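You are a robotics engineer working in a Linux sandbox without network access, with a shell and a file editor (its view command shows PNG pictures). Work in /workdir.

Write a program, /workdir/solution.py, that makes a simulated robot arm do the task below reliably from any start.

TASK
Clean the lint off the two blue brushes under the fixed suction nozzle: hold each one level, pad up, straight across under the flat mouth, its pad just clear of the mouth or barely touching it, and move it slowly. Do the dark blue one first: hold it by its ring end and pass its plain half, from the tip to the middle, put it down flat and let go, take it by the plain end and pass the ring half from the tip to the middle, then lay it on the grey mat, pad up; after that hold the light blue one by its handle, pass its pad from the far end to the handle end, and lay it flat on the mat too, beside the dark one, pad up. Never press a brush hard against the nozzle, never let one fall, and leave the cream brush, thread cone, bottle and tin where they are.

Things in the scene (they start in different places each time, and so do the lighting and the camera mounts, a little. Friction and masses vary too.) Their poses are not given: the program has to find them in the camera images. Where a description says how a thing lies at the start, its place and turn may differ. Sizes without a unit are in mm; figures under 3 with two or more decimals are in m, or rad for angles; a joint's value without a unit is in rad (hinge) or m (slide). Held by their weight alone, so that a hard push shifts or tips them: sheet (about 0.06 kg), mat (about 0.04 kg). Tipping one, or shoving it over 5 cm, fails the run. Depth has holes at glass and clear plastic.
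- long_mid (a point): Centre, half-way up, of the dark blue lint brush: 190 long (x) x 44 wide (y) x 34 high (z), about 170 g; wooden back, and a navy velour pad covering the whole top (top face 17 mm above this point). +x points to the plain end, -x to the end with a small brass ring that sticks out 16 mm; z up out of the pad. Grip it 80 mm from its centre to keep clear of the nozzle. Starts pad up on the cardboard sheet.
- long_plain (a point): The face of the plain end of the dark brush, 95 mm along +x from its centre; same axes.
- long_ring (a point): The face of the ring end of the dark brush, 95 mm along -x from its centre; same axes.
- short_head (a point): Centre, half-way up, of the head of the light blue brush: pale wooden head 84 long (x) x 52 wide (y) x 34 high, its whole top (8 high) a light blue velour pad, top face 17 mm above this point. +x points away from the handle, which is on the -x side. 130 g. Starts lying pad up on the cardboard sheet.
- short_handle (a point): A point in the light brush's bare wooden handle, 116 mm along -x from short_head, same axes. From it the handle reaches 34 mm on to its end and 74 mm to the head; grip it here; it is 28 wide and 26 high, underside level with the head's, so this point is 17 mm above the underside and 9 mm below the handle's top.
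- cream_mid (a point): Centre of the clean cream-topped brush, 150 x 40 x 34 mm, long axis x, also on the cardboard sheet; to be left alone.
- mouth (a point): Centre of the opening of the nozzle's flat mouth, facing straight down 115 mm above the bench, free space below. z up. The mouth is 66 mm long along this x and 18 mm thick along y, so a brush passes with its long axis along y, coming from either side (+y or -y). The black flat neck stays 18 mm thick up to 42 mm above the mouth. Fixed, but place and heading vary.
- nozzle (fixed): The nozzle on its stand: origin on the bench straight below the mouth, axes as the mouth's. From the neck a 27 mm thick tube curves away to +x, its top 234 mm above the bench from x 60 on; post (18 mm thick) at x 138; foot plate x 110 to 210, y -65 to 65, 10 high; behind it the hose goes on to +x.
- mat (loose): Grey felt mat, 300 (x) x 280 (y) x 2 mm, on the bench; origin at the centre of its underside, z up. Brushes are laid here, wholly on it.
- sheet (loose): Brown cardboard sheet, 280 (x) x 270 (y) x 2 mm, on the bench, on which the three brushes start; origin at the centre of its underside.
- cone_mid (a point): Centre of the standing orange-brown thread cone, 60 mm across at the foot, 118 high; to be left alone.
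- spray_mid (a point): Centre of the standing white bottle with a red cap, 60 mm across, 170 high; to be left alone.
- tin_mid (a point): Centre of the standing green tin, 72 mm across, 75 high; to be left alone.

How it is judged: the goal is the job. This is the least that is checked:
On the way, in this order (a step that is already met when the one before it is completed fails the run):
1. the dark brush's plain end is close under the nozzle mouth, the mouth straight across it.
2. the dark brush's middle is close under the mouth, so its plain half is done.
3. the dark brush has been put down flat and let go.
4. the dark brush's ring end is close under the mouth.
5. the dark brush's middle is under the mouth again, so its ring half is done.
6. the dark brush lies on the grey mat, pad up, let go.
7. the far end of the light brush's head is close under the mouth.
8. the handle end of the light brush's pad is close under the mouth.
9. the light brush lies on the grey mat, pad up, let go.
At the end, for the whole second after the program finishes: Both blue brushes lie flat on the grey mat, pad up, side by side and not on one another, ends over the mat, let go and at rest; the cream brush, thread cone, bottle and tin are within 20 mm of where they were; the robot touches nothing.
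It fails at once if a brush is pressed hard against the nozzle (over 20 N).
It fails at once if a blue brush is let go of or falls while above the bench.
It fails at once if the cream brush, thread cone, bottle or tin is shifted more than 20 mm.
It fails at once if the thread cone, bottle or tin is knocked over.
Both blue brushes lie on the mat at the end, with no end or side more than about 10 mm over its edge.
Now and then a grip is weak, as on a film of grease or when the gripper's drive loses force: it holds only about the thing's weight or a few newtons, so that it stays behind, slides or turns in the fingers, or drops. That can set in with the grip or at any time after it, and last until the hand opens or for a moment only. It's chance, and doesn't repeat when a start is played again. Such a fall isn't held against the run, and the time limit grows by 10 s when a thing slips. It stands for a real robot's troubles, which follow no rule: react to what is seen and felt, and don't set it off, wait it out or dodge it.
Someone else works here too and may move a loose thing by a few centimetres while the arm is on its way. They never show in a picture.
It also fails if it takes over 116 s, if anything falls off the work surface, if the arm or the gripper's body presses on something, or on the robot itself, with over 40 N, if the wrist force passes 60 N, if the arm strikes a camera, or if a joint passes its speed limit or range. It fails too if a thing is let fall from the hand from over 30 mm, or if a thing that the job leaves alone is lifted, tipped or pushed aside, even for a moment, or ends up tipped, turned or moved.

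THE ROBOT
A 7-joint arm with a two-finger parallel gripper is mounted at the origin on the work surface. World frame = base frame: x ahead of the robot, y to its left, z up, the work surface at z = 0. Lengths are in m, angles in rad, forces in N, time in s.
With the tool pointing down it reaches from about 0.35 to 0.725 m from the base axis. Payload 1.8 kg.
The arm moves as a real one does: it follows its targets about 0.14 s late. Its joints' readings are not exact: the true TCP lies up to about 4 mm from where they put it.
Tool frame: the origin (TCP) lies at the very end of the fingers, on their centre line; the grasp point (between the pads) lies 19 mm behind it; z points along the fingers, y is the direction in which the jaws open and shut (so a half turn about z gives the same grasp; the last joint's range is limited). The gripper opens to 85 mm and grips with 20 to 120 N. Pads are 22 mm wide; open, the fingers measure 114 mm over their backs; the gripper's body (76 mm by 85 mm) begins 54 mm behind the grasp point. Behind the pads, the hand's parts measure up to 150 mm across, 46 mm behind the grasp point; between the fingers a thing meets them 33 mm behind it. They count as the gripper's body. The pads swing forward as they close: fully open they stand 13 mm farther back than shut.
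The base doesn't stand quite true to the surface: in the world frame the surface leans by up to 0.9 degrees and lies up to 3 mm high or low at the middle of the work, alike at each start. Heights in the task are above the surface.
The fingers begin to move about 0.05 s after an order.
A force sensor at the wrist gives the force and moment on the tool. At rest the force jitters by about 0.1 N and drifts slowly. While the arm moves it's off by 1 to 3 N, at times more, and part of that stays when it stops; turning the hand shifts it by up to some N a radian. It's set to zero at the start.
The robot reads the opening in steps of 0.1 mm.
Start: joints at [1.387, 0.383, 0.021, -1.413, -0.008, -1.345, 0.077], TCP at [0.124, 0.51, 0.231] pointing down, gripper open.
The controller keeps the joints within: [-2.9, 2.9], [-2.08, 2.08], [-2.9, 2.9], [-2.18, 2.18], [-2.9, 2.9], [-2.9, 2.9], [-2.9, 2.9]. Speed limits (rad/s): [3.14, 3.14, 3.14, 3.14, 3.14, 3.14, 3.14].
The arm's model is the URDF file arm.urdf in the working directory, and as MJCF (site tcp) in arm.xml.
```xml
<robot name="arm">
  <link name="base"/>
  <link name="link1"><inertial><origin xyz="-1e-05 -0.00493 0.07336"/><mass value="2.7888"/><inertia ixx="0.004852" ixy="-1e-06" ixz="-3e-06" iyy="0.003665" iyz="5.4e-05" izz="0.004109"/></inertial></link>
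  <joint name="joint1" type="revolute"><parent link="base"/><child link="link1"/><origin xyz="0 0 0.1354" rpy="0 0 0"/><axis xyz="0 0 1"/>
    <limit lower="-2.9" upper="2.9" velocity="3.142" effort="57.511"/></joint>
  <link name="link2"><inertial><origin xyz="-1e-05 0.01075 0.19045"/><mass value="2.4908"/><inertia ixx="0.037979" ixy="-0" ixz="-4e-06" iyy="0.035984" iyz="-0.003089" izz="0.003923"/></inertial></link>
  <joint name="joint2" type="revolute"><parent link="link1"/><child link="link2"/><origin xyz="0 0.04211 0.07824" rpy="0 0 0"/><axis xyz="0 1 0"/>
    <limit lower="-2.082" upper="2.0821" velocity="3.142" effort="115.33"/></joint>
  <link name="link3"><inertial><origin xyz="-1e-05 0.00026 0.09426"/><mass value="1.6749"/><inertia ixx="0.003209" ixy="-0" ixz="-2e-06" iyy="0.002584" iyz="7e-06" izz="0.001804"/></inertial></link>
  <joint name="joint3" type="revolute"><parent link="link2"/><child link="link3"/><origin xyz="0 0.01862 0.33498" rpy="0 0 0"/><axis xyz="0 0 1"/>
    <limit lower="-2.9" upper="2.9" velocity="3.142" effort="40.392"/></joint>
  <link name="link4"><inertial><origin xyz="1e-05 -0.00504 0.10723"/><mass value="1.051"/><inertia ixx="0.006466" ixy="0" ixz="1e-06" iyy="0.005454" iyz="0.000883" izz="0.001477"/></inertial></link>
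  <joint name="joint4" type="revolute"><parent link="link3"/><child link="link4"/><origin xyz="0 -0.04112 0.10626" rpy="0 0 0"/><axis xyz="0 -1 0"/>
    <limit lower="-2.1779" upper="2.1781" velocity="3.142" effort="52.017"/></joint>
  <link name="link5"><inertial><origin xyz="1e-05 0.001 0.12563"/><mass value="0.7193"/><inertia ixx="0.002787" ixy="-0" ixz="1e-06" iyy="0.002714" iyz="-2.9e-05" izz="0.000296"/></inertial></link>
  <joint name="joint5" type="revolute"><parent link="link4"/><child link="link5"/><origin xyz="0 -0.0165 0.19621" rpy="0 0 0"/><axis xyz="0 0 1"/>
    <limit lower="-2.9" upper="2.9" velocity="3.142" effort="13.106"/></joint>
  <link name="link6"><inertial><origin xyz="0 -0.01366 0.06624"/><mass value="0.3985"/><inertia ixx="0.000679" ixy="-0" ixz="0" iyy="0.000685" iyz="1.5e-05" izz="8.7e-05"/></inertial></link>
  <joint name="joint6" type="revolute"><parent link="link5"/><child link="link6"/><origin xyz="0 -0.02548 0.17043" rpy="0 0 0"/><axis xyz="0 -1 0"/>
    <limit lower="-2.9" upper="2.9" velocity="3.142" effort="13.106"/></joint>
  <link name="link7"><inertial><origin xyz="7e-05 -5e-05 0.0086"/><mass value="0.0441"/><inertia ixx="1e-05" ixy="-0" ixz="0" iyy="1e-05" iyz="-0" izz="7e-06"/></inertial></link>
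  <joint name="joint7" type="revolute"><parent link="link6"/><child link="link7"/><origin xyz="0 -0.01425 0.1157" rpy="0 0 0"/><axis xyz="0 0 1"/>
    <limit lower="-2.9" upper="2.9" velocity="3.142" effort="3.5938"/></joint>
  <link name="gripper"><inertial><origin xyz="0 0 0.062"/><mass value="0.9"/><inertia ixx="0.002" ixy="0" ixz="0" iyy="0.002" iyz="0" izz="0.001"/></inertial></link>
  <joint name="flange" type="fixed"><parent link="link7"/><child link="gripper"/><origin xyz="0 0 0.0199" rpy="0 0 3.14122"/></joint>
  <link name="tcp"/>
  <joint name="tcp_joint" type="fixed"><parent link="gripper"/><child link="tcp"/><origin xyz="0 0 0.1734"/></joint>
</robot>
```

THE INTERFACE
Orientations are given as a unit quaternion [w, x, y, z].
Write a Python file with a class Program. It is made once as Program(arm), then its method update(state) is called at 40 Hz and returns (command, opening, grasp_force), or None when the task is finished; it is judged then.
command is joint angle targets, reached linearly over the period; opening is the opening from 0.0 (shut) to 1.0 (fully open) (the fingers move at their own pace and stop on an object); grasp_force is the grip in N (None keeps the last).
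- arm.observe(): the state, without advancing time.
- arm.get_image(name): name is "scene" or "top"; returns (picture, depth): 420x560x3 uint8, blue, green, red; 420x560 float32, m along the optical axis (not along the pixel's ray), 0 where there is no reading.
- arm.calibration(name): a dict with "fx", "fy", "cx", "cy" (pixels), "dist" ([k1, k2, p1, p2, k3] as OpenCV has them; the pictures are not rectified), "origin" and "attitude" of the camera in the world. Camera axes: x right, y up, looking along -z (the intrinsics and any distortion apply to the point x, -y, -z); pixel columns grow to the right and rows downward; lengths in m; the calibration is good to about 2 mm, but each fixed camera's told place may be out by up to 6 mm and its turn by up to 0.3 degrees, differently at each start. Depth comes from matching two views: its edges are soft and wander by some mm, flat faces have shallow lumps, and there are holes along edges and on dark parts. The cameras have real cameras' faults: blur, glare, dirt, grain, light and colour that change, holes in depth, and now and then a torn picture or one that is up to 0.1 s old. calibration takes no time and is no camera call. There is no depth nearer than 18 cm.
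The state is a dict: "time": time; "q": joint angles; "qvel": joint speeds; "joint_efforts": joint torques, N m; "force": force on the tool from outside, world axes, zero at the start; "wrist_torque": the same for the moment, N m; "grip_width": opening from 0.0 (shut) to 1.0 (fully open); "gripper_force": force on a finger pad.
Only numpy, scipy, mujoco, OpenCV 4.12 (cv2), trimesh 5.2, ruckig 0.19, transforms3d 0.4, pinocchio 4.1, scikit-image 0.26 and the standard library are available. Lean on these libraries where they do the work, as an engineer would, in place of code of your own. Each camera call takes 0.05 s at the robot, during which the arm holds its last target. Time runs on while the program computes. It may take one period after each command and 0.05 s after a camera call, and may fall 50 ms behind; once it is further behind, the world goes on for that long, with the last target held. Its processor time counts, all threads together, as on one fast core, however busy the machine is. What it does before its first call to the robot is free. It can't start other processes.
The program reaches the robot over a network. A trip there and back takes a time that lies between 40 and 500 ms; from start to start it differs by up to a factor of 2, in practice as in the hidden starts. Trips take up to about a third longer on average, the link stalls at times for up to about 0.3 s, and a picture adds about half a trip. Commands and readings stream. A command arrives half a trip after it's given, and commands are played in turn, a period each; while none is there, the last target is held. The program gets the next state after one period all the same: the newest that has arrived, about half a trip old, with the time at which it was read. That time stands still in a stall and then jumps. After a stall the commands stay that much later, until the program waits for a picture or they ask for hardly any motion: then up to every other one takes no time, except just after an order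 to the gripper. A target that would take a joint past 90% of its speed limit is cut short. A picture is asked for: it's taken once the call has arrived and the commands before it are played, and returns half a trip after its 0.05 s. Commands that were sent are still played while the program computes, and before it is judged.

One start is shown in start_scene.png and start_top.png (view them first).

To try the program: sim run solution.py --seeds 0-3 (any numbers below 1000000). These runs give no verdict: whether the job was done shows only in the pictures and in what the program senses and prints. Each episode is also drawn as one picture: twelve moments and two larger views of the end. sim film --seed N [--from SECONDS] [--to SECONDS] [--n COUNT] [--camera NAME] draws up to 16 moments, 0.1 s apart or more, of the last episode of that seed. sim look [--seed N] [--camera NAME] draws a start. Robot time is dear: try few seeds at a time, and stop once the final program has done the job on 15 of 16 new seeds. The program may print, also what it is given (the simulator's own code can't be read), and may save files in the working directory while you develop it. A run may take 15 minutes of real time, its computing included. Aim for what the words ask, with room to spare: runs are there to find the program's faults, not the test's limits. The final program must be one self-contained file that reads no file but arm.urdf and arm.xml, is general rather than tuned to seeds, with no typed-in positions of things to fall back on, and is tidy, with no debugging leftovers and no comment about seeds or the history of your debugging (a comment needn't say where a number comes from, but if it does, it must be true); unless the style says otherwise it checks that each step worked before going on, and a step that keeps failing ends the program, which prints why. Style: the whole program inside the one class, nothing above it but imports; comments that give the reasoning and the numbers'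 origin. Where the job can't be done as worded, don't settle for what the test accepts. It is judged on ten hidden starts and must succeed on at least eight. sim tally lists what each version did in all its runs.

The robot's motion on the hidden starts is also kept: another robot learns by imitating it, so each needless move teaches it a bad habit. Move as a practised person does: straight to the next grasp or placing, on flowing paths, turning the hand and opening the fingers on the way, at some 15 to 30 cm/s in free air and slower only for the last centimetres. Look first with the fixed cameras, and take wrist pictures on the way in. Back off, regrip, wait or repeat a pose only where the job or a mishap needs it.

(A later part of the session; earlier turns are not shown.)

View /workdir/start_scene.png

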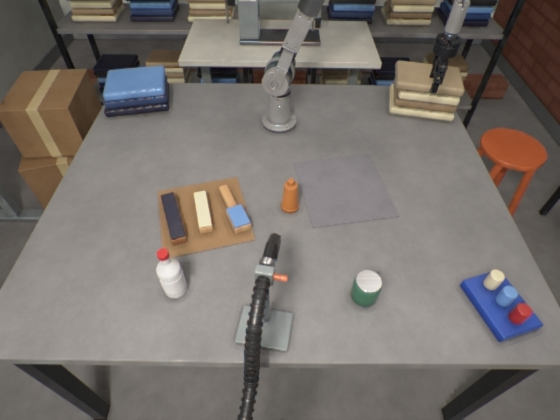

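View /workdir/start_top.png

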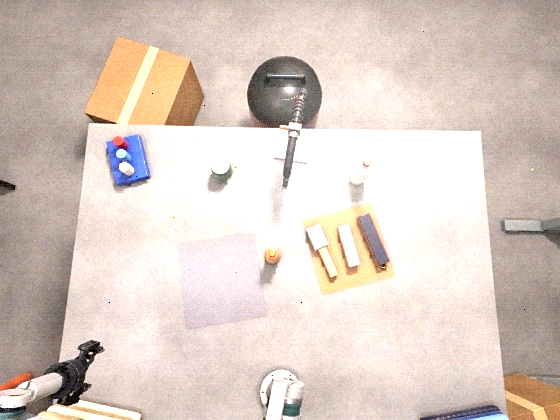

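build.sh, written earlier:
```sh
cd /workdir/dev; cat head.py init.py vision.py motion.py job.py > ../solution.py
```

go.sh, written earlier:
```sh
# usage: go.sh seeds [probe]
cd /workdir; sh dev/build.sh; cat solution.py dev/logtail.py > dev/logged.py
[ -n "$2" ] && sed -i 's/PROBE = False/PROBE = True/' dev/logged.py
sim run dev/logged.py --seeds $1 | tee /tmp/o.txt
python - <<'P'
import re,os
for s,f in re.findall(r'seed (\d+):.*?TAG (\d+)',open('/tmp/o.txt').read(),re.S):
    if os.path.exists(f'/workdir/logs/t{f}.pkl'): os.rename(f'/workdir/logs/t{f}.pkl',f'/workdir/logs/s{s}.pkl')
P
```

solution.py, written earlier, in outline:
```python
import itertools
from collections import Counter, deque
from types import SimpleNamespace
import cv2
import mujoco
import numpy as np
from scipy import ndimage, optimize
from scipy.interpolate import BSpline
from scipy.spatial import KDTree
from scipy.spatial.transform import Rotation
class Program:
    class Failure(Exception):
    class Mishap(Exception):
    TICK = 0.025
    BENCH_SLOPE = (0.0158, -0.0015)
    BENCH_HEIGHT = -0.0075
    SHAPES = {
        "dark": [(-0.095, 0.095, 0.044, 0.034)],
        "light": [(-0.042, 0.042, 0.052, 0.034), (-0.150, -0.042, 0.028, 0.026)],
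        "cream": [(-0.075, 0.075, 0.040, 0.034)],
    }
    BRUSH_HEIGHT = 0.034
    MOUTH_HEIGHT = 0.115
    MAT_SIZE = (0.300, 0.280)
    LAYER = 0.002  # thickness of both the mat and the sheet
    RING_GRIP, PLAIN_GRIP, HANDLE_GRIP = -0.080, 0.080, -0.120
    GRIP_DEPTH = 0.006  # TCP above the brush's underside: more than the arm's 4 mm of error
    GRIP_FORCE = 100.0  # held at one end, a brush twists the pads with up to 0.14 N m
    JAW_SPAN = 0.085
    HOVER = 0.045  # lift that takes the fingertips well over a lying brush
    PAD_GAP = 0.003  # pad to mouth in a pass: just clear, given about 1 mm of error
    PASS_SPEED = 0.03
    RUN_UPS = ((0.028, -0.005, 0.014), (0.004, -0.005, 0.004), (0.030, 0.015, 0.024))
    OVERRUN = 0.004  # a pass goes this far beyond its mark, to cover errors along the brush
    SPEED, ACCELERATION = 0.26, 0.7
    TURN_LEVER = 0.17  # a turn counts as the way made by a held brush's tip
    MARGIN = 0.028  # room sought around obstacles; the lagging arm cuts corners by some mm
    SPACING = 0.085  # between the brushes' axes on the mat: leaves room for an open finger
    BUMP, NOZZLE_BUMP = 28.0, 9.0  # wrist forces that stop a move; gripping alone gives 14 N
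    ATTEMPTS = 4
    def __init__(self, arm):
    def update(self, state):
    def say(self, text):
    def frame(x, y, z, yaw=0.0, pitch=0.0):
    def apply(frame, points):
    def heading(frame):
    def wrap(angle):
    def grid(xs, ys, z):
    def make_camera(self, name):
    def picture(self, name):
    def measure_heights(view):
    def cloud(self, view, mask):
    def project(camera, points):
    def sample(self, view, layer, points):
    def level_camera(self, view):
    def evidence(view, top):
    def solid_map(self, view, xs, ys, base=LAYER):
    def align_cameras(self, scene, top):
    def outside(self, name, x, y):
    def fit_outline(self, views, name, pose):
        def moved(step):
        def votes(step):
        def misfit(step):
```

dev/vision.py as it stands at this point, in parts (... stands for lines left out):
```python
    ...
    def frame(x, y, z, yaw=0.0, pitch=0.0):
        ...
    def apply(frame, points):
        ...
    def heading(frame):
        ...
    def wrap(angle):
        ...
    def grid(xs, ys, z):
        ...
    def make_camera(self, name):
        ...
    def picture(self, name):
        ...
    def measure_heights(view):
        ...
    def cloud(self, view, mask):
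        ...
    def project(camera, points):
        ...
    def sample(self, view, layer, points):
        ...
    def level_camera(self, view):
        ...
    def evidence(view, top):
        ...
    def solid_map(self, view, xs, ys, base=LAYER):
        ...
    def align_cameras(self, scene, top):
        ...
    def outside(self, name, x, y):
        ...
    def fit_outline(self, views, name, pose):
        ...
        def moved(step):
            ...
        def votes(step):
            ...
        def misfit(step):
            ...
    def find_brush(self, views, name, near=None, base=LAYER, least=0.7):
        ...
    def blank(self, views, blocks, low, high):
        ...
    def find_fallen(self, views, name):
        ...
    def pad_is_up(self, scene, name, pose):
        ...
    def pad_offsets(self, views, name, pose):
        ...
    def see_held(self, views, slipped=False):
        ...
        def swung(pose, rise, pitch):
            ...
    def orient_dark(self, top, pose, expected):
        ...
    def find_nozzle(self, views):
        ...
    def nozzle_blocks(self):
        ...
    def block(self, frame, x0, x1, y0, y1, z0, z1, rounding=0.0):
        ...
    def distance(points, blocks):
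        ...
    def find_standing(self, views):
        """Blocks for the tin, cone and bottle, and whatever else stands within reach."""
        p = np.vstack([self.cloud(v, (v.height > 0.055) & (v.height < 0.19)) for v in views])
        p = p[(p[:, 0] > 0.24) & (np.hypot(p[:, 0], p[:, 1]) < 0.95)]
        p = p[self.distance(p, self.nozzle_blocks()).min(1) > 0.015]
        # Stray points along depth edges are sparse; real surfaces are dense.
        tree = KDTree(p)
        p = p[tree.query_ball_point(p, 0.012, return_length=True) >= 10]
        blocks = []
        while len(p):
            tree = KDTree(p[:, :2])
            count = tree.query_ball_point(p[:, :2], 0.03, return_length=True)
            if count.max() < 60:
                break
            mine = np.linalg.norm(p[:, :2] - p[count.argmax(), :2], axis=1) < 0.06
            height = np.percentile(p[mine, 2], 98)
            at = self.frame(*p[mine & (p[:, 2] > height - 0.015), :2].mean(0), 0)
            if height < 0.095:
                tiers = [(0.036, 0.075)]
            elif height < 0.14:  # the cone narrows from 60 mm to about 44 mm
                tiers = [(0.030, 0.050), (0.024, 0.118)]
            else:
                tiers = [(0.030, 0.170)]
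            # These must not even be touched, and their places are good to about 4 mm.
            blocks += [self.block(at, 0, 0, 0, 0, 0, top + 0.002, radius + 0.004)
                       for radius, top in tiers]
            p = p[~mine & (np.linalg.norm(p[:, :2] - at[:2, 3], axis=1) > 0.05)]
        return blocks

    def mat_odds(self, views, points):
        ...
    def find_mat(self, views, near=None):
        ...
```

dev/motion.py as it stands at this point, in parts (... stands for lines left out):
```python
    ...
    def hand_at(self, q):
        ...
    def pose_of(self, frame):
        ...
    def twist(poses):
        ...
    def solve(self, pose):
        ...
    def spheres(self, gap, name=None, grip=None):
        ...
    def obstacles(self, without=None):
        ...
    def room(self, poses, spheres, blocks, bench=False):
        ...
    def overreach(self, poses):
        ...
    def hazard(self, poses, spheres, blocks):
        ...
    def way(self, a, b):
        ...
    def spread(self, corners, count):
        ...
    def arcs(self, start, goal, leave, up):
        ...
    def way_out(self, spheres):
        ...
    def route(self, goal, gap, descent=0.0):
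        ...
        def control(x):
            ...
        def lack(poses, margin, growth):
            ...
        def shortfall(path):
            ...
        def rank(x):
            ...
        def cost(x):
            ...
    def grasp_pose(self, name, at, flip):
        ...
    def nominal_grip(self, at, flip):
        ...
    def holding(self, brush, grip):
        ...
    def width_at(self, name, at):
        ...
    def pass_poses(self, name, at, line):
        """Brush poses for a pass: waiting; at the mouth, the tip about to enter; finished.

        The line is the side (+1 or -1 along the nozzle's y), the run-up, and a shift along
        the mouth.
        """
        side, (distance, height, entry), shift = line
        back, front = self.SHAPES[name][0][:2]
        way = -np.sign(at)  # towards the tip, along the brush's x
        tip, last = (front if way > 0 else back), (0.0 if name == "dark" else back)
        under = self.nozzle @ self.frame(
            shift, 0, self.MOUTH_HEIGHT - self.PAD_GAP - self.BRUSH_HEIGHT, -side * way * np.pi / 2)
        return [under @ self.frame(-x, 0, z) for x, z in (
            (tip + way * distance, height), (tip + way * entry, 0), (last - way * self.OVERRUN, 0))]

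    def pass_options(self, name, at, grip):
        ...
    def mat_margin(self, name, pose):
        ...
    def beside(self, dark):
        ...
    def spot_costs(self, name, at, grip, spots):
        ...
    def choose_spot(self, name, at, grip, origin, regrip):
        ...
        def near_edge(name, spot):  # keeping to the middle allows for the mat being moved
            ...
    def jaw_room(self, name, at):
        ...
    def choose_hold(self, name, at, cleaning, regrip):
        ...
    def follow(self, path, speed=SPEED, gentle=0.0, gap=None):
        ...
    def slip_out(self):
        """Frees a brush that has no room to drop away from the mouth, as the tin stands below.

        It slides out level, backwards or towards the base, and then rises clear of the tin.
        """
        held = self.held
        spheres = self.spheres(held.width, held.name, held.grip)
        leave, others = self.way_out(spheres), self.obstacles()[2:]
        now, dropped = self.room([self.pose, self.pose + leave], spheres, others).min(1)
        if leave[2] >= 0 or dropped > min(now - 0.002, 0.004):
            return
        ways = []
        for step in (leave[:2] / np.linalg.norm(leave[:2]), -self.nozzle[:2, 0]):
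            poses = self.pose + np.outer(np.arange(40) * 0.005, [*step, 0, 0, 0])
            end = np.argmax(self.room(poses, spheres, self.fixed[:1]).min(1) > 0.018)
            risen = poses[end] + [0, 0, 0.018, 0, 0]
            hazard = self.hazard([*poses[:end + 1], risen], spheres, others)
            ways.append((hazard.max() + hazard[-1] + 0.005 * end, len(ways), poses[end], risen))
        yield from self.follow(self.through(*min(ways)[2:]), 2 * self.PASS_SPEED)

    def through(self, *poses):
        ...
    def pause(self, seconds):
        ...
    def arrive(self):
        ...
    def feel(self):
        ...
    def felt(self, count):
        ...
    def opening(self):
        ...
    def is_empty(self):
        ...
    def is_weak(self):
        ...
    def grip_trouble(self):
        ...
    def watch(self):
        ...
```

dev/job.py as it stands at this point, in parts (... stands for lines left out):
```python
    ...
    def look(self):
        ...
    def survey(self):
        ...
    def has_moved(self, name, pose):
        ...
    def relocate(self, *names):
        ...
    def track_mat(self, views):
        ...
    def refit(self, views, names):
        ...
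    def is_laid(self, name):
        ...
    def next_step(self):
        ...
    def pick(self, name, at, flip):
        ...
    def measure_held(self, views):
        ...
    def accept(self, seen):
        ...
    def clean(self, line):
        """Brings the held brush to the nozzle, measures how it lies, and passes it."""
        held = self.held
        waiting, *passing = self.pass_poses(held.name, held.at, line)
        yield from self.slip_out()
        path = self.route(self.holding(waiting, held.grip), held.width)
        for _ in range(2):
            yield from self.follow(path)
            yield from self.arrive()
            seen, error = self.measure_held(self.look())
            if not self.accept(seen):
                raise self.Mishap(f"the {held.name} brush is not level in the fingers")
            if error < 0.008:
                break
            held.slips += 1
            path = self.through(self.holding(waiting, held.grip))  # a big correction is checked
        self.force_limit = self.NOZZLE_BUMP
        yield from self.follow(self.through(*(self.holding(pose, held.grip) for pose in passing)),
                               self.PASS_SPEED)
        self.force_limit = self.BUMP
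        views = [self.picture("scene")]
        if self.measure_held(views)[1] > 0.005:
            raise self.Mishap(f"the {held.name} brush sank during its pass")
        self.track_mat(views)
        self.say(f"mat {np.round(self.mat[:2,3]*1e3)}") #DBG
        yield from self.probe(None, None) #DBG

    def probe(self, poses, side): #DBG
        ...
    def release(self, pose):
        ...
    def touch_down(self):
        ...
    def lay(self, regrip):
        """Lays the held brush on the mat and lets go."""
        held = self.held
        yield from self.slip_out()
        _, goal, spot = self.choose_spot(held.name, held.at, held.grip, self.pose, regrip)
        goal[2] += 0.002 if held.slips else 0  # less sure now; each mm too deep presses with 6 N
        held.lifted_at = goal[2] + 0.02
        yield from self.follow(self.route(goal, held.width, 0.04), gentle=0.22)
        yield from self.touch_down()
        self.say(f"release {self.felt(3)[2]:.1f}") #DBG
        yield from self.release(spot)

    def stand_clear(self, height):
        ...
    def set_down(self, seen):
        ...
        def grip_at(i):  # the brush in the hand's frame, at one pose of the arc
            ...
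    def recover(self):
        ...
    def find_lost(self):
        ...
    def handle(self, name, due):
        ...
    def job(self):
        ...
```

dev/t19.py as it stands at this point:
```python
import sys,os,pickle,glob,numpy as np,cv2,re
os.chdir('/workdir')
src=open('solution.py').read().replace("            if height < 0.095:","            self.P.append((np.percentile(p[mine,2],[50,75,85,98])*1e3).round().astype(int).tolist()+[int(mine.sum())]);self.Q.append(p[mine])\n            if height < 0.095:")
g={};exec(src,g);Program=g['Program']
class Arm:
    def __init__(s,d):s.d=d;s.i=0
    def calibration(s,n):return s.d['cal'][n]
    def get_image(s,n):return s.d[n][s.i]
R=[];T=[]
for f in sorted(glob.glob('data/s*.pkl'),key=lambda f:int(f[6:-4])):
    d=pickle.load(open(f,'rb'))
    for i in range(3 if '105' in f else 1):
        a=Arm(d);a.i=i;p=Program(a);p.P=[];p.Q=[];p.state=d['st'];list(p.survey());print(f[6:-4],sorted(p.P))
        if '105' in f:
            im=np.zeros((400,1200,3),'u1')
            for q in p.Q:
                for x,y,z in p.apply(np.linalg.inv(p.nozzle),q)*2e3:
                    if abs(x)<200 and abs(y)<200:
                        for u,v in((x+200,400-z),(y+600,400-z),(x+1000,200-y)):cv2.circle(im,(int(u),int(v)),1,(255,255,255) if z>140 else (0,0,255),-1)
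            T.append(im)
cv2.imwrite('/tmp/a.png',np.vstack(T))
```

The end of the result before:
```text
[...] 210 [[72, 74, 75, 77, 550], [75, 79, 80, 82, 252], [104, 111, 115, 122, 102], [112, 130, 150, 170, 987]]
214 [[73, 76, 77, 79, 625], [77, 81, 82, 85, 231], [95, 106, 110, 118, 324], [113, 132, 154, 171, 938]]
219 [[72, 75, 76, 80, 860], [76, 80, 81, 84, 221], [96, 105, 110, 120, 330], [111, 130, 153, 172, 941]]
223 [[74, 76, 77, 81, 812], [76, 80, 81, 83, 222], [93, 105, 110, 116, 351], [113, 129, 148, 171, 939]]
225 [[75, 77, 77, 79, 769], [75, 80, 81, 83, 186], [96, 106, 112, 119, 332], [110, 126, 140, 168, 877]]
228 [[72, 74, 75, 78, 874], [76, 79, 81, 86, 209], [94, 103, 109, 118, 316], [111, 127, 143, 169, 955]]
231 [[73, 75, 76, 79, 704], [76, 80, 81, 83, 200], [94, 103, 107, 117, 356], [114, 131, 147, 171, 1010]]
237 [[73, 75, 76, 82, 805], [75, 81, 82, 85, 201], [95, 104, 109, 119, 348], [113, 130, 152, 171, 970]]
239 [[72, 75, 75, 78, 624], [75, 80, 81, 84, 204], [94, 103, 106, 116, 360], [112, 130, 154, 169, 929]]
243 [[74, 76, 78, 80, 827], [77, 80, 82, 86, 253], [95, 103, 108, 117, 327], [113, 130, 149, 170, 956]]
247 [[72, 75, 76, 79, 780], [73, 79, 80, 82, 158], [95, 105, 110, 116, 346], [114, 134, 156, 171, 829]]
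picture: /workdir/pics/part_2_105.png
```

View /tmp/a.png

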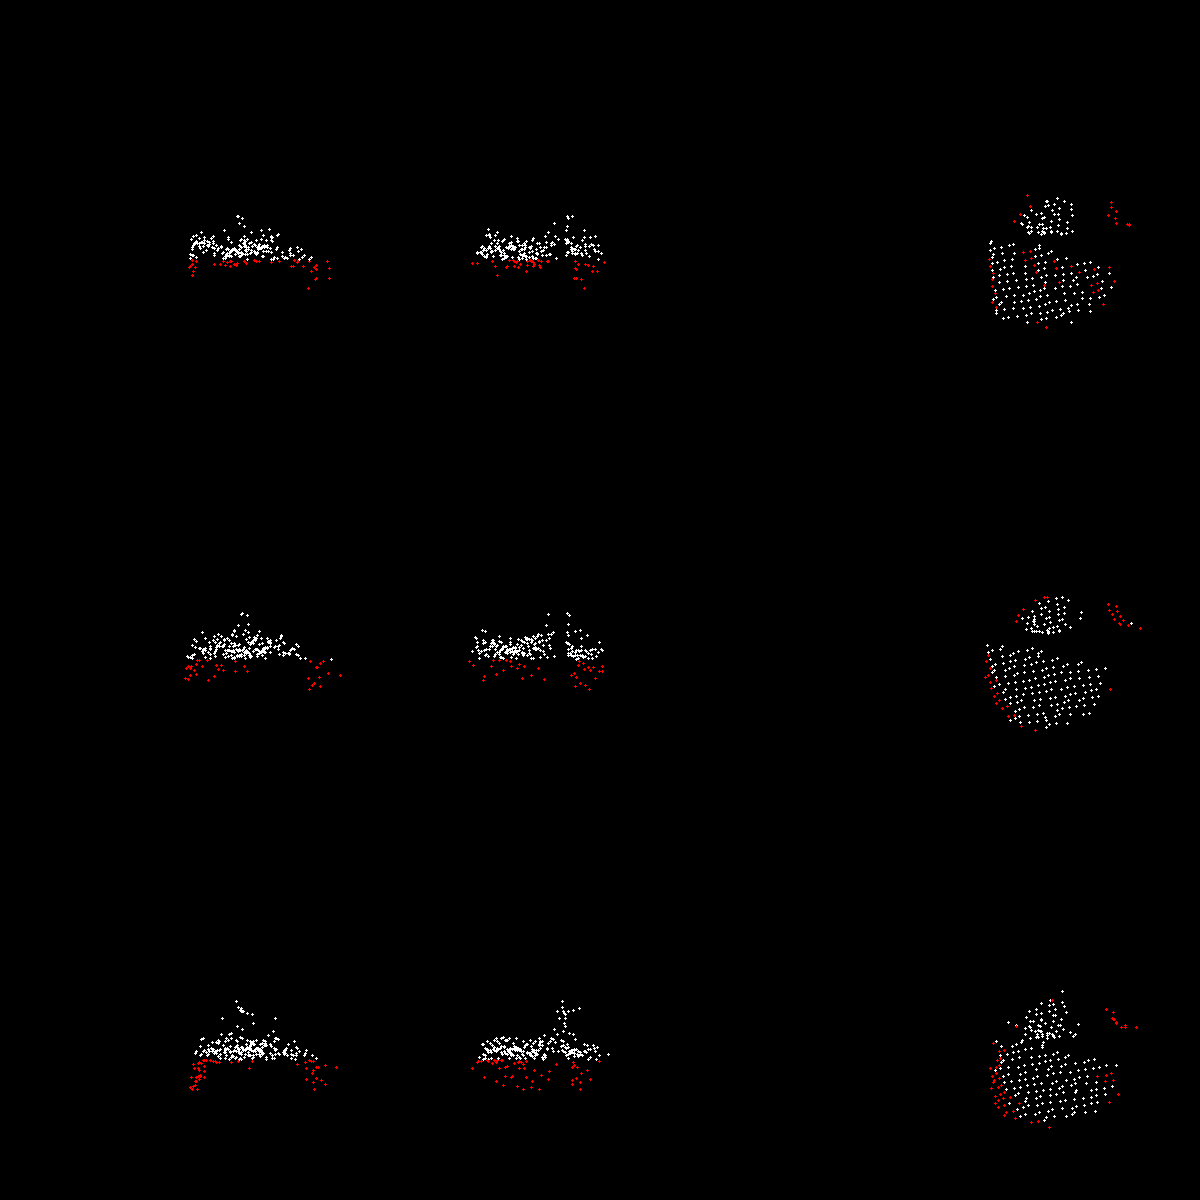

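```bash
cd /workdir; python - <<'P'
def edit(p,*pairs):
    s=open(p).read()
    for a,b in pairs:
        assert s.count(a)==1,(p,a,s.count(a))
        s=s.replace(a,b)
    open(p,'w').write(s)
edit('dev/vision.py',('''            height = np.percentile(p[mine, 2], 98)
            at = self.frame(*p[mine & (p[:, 2] > height - 0.015), :2].mean(0), 0)
            if height < 0.095:
                tiers = [(0.036, 0.075)]
''','''            bulk, height = np.percentile(p[mine, 2], [75, 98])
            at = self.frame(*p[mine & (p[:, 2] > height - 0.015), :2].mean(0), 0)
            if bulk < 0.09:  # the tin; the nozzle may hide part of it and smear depth above it
                tiers = [(0.036, 0.075)]
                at[:2, 3] = np.percentile(p[mine, :2], [2, 98], axis=0).mean(0)
'''))
edit('dev/motion.py',('''        now, dropped = self.room([self.pose, self.pose + leave], spheres, others).min(1)
        if leave[2] >= 0 or dropped > min(now - 0.002, 0.004):
''','''        room = self.room(np.linspace(self.pose, self.pose + leave, 5), spheres, others).min(1)
        if leave[2] >= 0 or room.min() > min(room[0] - 0.002, 0.006):
'''))
edit('dev/job.py',('''        yield from self.slip_out()
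        path = self.route''','''        swept = [self.holding(pose, held.grip) for pose in passing]
        if self.room(np.linspace(*swept, 9), self.spheres(held.width, held.name, held.grip),
                     self.obstacles()[2:]).min() < -0.007:  # more than the models' allowances
            raise self.Failure("something stands in the way of a pass under the nozzle")
        yield from self.slip_out()
        path = self.route'''),
('''        if self.measure_held(views)[1] > 0.005:
''','''        if self.measure_held(views)[1] > 0.007:  # half hidden now, its tip is known to 4 mm
'''))
edit('dev/motion.py',("(tip + way * distance, height), (tip + way * entry, 0), (last - way * self.OVERRUN, 0))]","(tip + way * distance, height), (tip + way * entry, 0),\n            (last - way * self.OVERRUN, 0))]"))
P
sh dev/build.sh; python - <<'P'
import pickle,numpy as np,sys,glob
sys.path.insert(0,'/workdir')
from solution import Program
g={};exec(open('/workdir/dev/v8.py').read(),g)
class Arm:
    def __init__(s,d,i):s.d=d;s.i=i
    def calibration(s,n):return s.d['cal'][n]
    def get_image(s,n):return s.d[n][s.i]
for f in glob.glob('data/s*.pkl'):
    d=pickle.load(open(f,'rb'));p=Program(Arm(d,2));p.state=d['st'];list(p.survey());B=np.array(p.fixed[7:]);A=np.array(g['Program'].find_standing(p,p.look()))
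    print(f[6:-4],len(B),[round(1e3*np.linalg.norm(A[:,:2]-b[:2],axis=1).min()) for b in B if b[8]==.077 and abs(b[1])<.45],end=' | ')
P
echo; (python dev/t18.py 21 4 46 & python dev/t18.py 18 5 55 & python dev/t18.py 45 57 0 & python dev/t18.py 25 3 20; wait) | cut -c1-90
cd dev; for s in 105 247 210; do sh go.sh $s | grep -v -e TAG -e passed -e printed; done; sim tally | tail -2
```

```text
5 5 [2] | 14 5 [2] | 105 5 [8] | 223 5 [0] | 6 5 [2] | 219 5 [1] | 243 5 [4] | 15 5 [3] | 7 5 [1] | 214 5 [1] | 12 5 [2] | 10 5 [2] | 9 5 [1] | 231 5 [1] | 239 5 [1] | 8 5 [1] | 13 5 [1] | 225 5 [2] | 3 5 [1] | 1 5 [2] | 11 5 [1] | 247 5 [1] | 0 5 [2] | 4 5 [2] | 2 5 [2] | 210 5 [3] | 237 5 [3] | 228 5 [2] | 
18 [[-278, -108], [78, -224], [52, 83]] T 47 stand 1 noz 5 err 0.0 zmax 127  ('light -0.12
5 [[-263, 21], [76, -217], [19, 152]] T 43 stand -1 noz 5 err 0.0 zmax 133  ('dark -0.08 f
55 [[-263, -92], [40, 237], [48, -187]] T 42 stand 1 noz 5 err 0.0 zmax 147  ('dark 0.08 f
21 [[-195, -198], [90, -198], [-24, 175]] T 38 stand -3 noz 21 err 0.0 zmax 84  ('dark -0.
4 [[-328, -52], [88, -253], [50, 94]] T 42 stand 1 noz 13 err 0.0 zmax 102  ('light -0.12 
46 [[-317, 38], [64, 279], [3, -133]] T 43 stand -1 noz 13 err 0.0 zmax 102  ("passed the 
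25 [[-357, 23], [55, 91], [70, -162]] T 40 stand -0 noz 5 err 0.0 zmax 101  ('light -0.12 
3 [[-50, -93], [144, 368], [309, -246]] T 43 stand 2 noz 21 err 0.0 zmax 152  ('light -0.1
20 [[-255, 115], [35, 454], [36, -36]] T 42 stand -1 noz 5 err 0.0 zmax 102  ('dark -0.08 
45 [[-282, -29], [56, -87], [98, 245]] T 41 stand -0 noz 21 err 0.0 zmax 84  ('light -0.12
57 [[-50, -29], [284, 147], [245, -404]] T 44 stand -1 noz 20 err 0.0 zmax 272  ('light -0
0 [[-51, 15], [298, -229], [242, 474]] T 45 stand -0 noz 20 err 0.0 zmax 123  ('light -0.1
seed 105: ran (64.56 s, 0.66 s of it while the program computed)
  peaks (forces smoothed over 0.04 s; joint_speed as a share of its limit): {'wrist_N': 8.67, 'joint_speed': 0.33}; upsets: ['mat was moved 29 mm at 20.5 s']
       0.0 s  dark -0.08 flip 0 (1, (0.028, -0.005, 0.014), 0.0) [0.01  0.064]
       3.9 s  relocate dark [0.99 0.81] 1 [1. 1.]
       7.3 s  the dark brush has shifted in the fingers
       8.2 s  seen [ -3.8  -2.7 -16.2] pitch 9.64 z 0.081 slid 0.0090 F 106
      11.4 s  held [ 2.   1.9 -1.1] pitch -0.30 tip 0.6 0.96 [ 0.1 -0.3] [0.97 0.84]
      16.9 s  held [-3.  -0.8 -0.3] pitch 0.04 tip 0.3 0.95 [-0.] [0.52]
      16.9 s  mat [ 466. -316.]
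      21.8 s  lower
      22.5 s  release -0.0
      22.9 s  dark 0.08 flip 0 (-1, (0.03, 0.015, 0.024), 0.0) [0.013 0.07 ]
      24.6 s  relocate dark [0.97 0.73] 1 [1. 2.]
      28.7 s  held [-1.  -1.  -0.8] pitch -0.04 tip 0.8 0.94 [ 0.3 -0.2] [0.87 0.93]
      34.5 s  held [ 2.6 -0.6 -0.5] pitch -0.72 tip 1.7 0.91 [0.] [0.59]
      34.5 s  mat [ 487. -295.]
      39.3 s  lower
      39.7 s  release -0.5
      40.1 s  light -0.12 flip 0 (1, (0.028, -0.005, 0.014), 0.0) [0.013 0.054]
      44.2 s  relocate light [0.95 0.8 ] 1 [-0.  1.]
      44.2 s  relocate dark [0.96 0.77] 1 [2. 1.]
      49.8 s  held [ 2.5  0.5 -1.3] pitch 0.04 tip 1.3 0.95 [ 0.6 -0.4] [0.99 0.85]
      54.7 s  held [-2.4 -2.6 -0.6] pitch 0.46 tip 0.9 0.91 [-0.5] [0.27]
      54.7 s  mat [ 487. -295.]
      59.7 s  lower
      60.2 s  release -0.1
      61.7 s  relocate dark [0.96 0.76] 1 [2. 1.]
      61.7 s  relocate light [0.92 0.73] 1 [2. 1.]
      61.7 s  both brushes are cleaned and lie on the mat
    END moved [1, 3, 3, 1, 1] cream [-1. -0. -1.] margins {'dark': 45, 'light': 44}
seed 105 drawn, picture: /workdir/pics/film_62_105.png
1 run
seed 247: ran (53.12 s, 1.1 s of it while the program computed)
  peaks (forces smoothed over 0.04 s; joint_speed as a share of its limit): {'wrist_N': 7.92, 'joint_speed': 0.49}
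       0.0 s  dark -0.08 flip 0 (-1, (0.028, -0.005, 0.014), 0.0) [0.013 0.07 ]
       3.7 s  relocate dark [0.99 0.76] 1 [-1. -1.]
       9.1 s  held [-0.2  3.9 -0.4] pitch 0.18 tip 0.7 0.97 [ 0.6 -0.6] [0.97 0.7 ]
      14.3 s  held [-2.8 -0.3  0.1] pitch -1.34 tip 2.3 0.97 [-0.2] [0.65]
      14.3 s  mat [ 571. -245.]
      17.5 s  release 0.2
      17.9 s  dark 0.08 flip 0 (-1, (0.028, -0.005, 0.014), 0.0) [0.013 0.07 ]
      19.6 s  relocate dark [0.99 0.37] 1 [-1. -5.]
      24.1 s  held [ 0.1 -5.1 -1.2] pitch -0.42 tip 1.9 0.95 [ 0.2 -0.1] [0.99 0.64]
      29.3 s  held [ 3.7 -0.6  1.2] pitch 1.15 tip 3.1 0.98 [-0.1] [0.68]
      29.3 s  mat [ 571. -245.]
      32.5 s  release -0.2
      32.9 s  light -0.12 flip 0 (-1, (0.028, -0.005, 0.014), 0.0) [0.013 0.054]
      36.3 s  relocate light [0.97 0.79] 1 [ 2. -2.]
      36.3 s  relocate dark [0.95 0.73] 1 [0. 1.]
      41.6 s  held [ 4.8  3.  -1. ] pitch 0.37 tip 1.3 0.95 [-0.   0.2] [0.98 0.92]
      46.2 s  held [-2.3 -0.9  2.1] pitch -1.34 tip 3.1 0.92 [-0.1] [0.78]
      46.2 s  mat [ 571. -245.]
      49.2 s  release -0.2
      50.6 s  relocate dark [0.96 0.74] 1 [1. 1.]
      50.6 s  relocate light [0.89 0.76] 1 [2. 4.]
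      50.6 s  both brushes are cleaned and lie on the mat
    END moved [1, 0, 4, 4, 4] cream [ 0.  0. -1.] margins {'dark': 45, 'light': 44}
seed 247 drawn, picture: /workdir/pics/film_63_247.png
1 run
seed 210: ran (59.22 s, 1.7 s of it while the program computed)
  peaks (forces smoothed over 0.04 s; joint_speed as a share of its limit): {'wrist_N': 11.48, 'joint_speed': 0.45}; upsets: ['mat was moved 23 mm at 20.6 s']
       0.0 s  dark -0.08 flip 0 (-1, (0.028, -0.005, 0.014), 0.0) [0.013 0.07 ]
       5.3 s  relocate dark [0.98 0.8 ] 1 [2. 0.]
       8.4 s  the dark brush has shifted in the fingers
       9.3 s  seen [ -7.2   0.7 -10.3] pitch 5.66 z 0.078 slid 0.0090 F 107
      11.7 s  held [2.4 1.6 0.2] pitch -0.42 tip 0.9 0.95 [-0.1  0. ] [0.99 0.87]
      16.7 s  held [-0.4  1.2  0.2] pitch 0.48 tip 0.6 1.0 [0.1] [0.45]
      16.7 s  mat [506. 288.]
      21.9 s  lower
      22.6 s  lower
      22.9 s  release -0.4
      23.3 s  dark 0.08 flip 0 (1, (0.028, -0.005, 0.014), 0.005) [0.013 0.07 ]
      25.0 s  relocate dark [0.96 0.7 ] 1 [ 0. -2.]
      28.6 s  held [-0.2 -0.5 -1.3] pitch 0.09 tip 1.2 0.94 [-0.6  0.1] [0.7  0.84]
      33.7 s  held [2.3 2.4 0.3] pitch -0.01 tip 0.2 0.97 [-0.1] [0.6]
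      33.7 s  mat [488. 276.]
      36.8 s  release -0.3
      37.1 s  light -0.12 flip 0 (1, (0.028, -0.005, 0.014), 0.005) [0.013 0.054]
      41.3 s  relocate light [0.83 0.79] 1 [ 3. -0.]
      41.3 s  relocate dark [0.99 0.78] 1 [-4. -5.]
      47.6 s  held [ 3.1 -0.9  0.8] pitch -0.31 tip 1.0 0.92 [ 0.7 -0.3] [0.36 0.95]
      52.2 s  held [-1.7 -3.  -1.2] pitch 0.42 tip 1.5 0.97 [-0.] [1.]
      52.2 s  mat [488. 276.]
      55.4 s  release -0.5
      56.8 s  relocate dark [0.98 0.81] 1 [-4. -5.]
      56.8 s  relocate light [0.91 0.8 ] 1 [-2. -6.]
      56.8 s  both brushes are cleaned and lie on the mat
    END moved [1, 0, 2, 2, 2] cream [-1. -0.  0.] margins {'dark': 55, 'light': 54}
seed 210 drawn, picture: /workdir/pics/film_64_210.png
1 run
version 10, dev/logged.py: 3 runs, on seeds 105,210,247; peak wrist force 12 N, highest fall 0 mm, largest shift of a thing to be left alone 0 mm
The program as it stands hasn't run.
```

```bash
cd /workdir; python - <<'P'
import pickle,numpy as np
for sd,t in((105,7.3),(210,8.4)):
    d=pickle.load(open(f'logs/s{sd}.pkl','rb'));print(sd)
    for l in d['L'][::2]:
        s=l[0]
        if t-1.3<s['time']<t+.5:print('%.2f w %.1f F %.0f z %.3f'%(s['time'],s['grip_width']*85,s['gripper_force'],l[2][2]),np.round(s['force'],1),np.round(s['wrist_torque'],2))
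P
```

View /workdir/pics/film_62_105.png

```text
105
6.04 w 41.6 F 103 z 0.012 [-0.7 -0.2  8.9] [ 0.18  0.16 -0.01]
6.09 w 41.6 F 103 z 0.016 [-0.3 -0.1  8.9] [ 0.18  0.16 -0.01]
6.14 w 41.6 F 103 z 0.020 [-0.5 -0.1  8.8] [ 0.17  0.16 -0.01]
6.18 w 41.6 F 103 z 0.027 [-0.3 -0.1  8.6] [ 0.18  0.16 -0.01]
6.23 w 41.6 F 103 z 0.035 [-0.5 -0.   8.6] [ 0.18  0.16 -0.  ]
6.27 w 41.6 F 103 z 0.042 [-0.1 -0.3  8.4] [ 0.17  0.15 -0.02]
6.28 w 41.6 F 103 z 0.050 [-0.4 -0.1  8.3] [ 0.18  0.15 -0.01]
6.33 w 41.6 F 103 z 0.055 [-0.4 -0.2  8.3] [ 0.18  0.14 -0.01]
6.43 w 41.6 F 102 z 0.060 [2.1 1.1 1. ] [ 0.21 -0.18  0.02]
6.48 w 41.6 F 102 z 0.064 [-0.9 -0.6 -1.5] [ 0.05  0.01 -0.02]
6.53 w 41.6 F 102 z 0.067 [ 0.7 -1.1 -2.7] [-0.01  0.1  -0.01]
6.58 w 41.6 F 102 z 0.070 [-1.2 -1.3 -3.1] [ 0.01  0.26 -0.02]
6.62 w 41.6 F 102 z 0.072 [-0.5 -0.9 -2.2] [ 0.06  0.23 -0.04]
6.67 w 41.6 F 102 z 0.074 [ 0.5 -1.6 -0.1] [0.03 0.13 0.  ]
6.73 w 41.6 F 102 z 0.076 [-0.2  0.2 -0.7] [0.04 0.18 0.01]
6.78 w 41.6 F 102 z 0.077 [ 0.3  0.  -0.8] [0.02 0.18 0.01]
6.81 w 41.6 F 102 z 0.078 [ 0.1 -0.6 -1.1] [ 0.04  0.18 -0.  ]
6.86 w 41.6 F 102 z 0.078 [-1.1  0.6 -1.4] [ 0.16  0.21 -0.02]
6.91 w 41.6 F 102 z 0.079 [-0.5  0.3 -1.8] [0.06 0.24 0.01]
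6.99 w 41.6 F 102 z 0.079 [ 0.6 -0.5 -0.5] [ 0.04  0.21 -0.02]
7.04 w 41.6 F 102 z 0.080 [-0.2  0.4 -0.3] [ 0.04  0.11 -0.02]
7.09 w 41.6 F 101 z 0.080 [-0.6 -0.7 -0.5] [ 0.1   0.11 -0.01]
7.13 w 41.6 F 96 z 0.081 [-0.1 -1.1 -0.3] [ 0.01  0.09 -0.07]
7.18 w 41.2 F 106 z 0.081 [-1.2 -1.  -1.1] [ 0.09  0.19 -0.01]
7.23 w 41.2 F 106 z 0.081 [-0.7 -0.1 -1.7] [ 0.09  0.19 -0.01]
7.28 w 41.2 F 106 z 0.081 [ 1.1 -1.6 -1.5] [-0.01  0.07 -0.06]
7.33 w 41.2 F 106 z 0.081 [ 1.  -2.4 -1.7] [-0.06  0.02 -0.02]
7.35 w 41.2 F 106 z 0.081 [ 1.5 -3.3 -0.7] [-0.14  0.01 -0.  ]
7.37 w 41.2 F 106 z 0.081 [ 0.6 -2.2 -0.7] [-0.05  0.05 -0.01]
7.42 w 41.2 F 106 z 0.081 [-1.2 -0.4 -1.8] [ 0.18  0.26 -0.01]
7.53 w 41.2 F 106 z 0.081 [-0.5  0.8 -1. ] [ 0.25  0.16 -0.  ]
7.57 w 41.2 F 106 z 0.081 [-0.8  0.1 -1.3] [0.13 0.13 0.01]
7.61 w 41.2 F 106 z 0.081 [ 0.4 -1.4 -0.9] [0.03 0.07 0.  ]
7.66 w 41.2 F 106 z 0.081 [ 2.1  0.6 -1.6] [0.21 0.   0.02]
7.74 w 41.2 F 106 z 0.081 [ 1.  -1.7 -1.3] [ 0.01 -0.   -0.01]
7.79 w 41.2 F 106 z 0.081 [-0.1 -1.9 -1.6] [-0.01  0.05 -0.02]
210
7.15 w 41.7 F 102 z 0.008 [-0.4  0.3  7.1] [ 0.07 -0.05  0.03]
7.20 w 41.7 F 101 z 0.009 [-0.3  0.3  8.5] [ 0.15 -0.08  0.03]
7.23 w 41.7 F 102 z 0.011 [ 0.   0.9 11.9] [ 0.26 -0.15  0.04]
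7.29 w 41.7 F 102 z 0.014 [-0.3  0.2 10.4] [ 0.21 -0.11  0.03]
7.34 w 41.7 F 102 z 0.018 [-0.1  0.5 10.8] [ 0.21 -0.12  0.02]
7.40 w 41.7 F 102 z 0.023 [ 0.1  0.4 10.9] [ 0.23 -0.12  0.04]
7.45 w 41.7 F 102 z 0.031 [ 0.1  0.4 11. ] [ 0.24 -0.13  0.04]
7.48 w 41.7 F 102 z 0.039 [-0.1  0.5 11. ] [ 0.23 -0.1   0.01]
7.52 w 41.7 F 102 z 0.047 [-0.1  0.5 11.5] [ 0.26 -0.12  0.05]
7.59 w 41.7 F 102 z 0.054 [-0.2  0.4  9.4] [ 0.2  -0.09  0.04]
7.65 w 41.7 F 101 z 0.059 [ 0.4 -1.3 -0.7] [-0.13 -0.15  0.01]
7.69 w 41.7 F 101 z 0.064 [-0.4  0.3 -1.5] [0.02 0.01 0.  ]
7.74 w 41.7 F 101 z 0.067 [-0.4 -0.6 -1.9] [-0.04  0.17  0.04]
7.79 w 41.7 F 101 z 0.070 [-1.8  0.6 -2.7] [0.09 0.3  0.04]
7.83 w 41.7 F 101 z 0.073 [-0.6 -0.2 -2.9] [-0.02  0.14  0.02]
7.88 w 41.7 F 101 z 0.074 [-0.5 -0.2 -1.5] [-0.04  0.12  0.02]
7.92 w 41.7 F 101 z 0.076 [-0.8 -1.1 -2.1] [-0.03  0.14  0.02]
8.00 w 41.7 F 101 z 0.077 [-0.2 -1.  -0.6] [-0.03  0.15  0.03]
8.05 w 41.7 F 101 z 0.077 [-0.4 -0.4 -1. ] [-0.06  0.14  0.  ]
8.10 w 41.7 F 101 z 0.078 [-0.7 -1.6 -1.4] [-0.11  0.18  0.01]
8.12 w 41.7 F 101 z 0.078 [-1.2 -0.5 -0.2] [-0.02  0.17  0.03]
8.18 w 41.7 F 101 z 0.078 [-0.2 -0.1 -1.6] [0.01 0.12 0.  ]
8.25 w 41.6 F 101 z 0.078 [-1.4 -0.7 -1. ] [-0.05  0.11  0.03]
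8.28 w 41.6 F 99 z 0.079 [-0.2 -0.3 -1.7] [-0.04  0.09  0.01]
8.35 w 41.3 F 106 z 0.079 [-1.1  0.4 -1.4] [-0.03  0.22  0.02]
8.40 w 41.3 F 106 z 0.078 [-1.4  0.2 -1.1] [-0.04  0.1   0.03]
8.45 w 41.3 F 106 z 0.078 [-0.8 -0.4 -0.7] [-0.06  0.14  0.03]
8.46 w 41.3 F 106 z 0.078 [-0.9  0.2 -1.3] [-0.06  0.13  0.  ]
8.50 w 41.3 F 107 z 0.078 [-0.2  0.2 -1.6] [-0.02  0.12  0.02]
8.60 w 41.3 F 107 z 0.078 [-0.6 -0.  -1.1] [-0.06  0.12  0.02]
8.64 w 41.3 F 107 z 0.078 [-0.2 -0.8 -1.2] [-0.03  0.09  0.02]
8.70 w 41.3 F 107 z 0.078 [-0.4 -0.5 -1.3] [-0.07  0.09  0.03]
8.73 w 41.3 F 107 z 0.078 [-0.3  0.  -0.8] [-0.04  0.09  0.03]
8.78 w 41.3 F 107 z 0.078 [-0.6  0.6 -1.3] [-0.    0.08  0.04]
8.83 w 41.3 F 107 z 0.078 [-0.1  0.1 -1.3] [-0.04  0.05  0.02]
8.88 w 41.3 F 107 z 0.078 [-0.6  0.3 -1.4] [-0.05  0.1   0.01]
```

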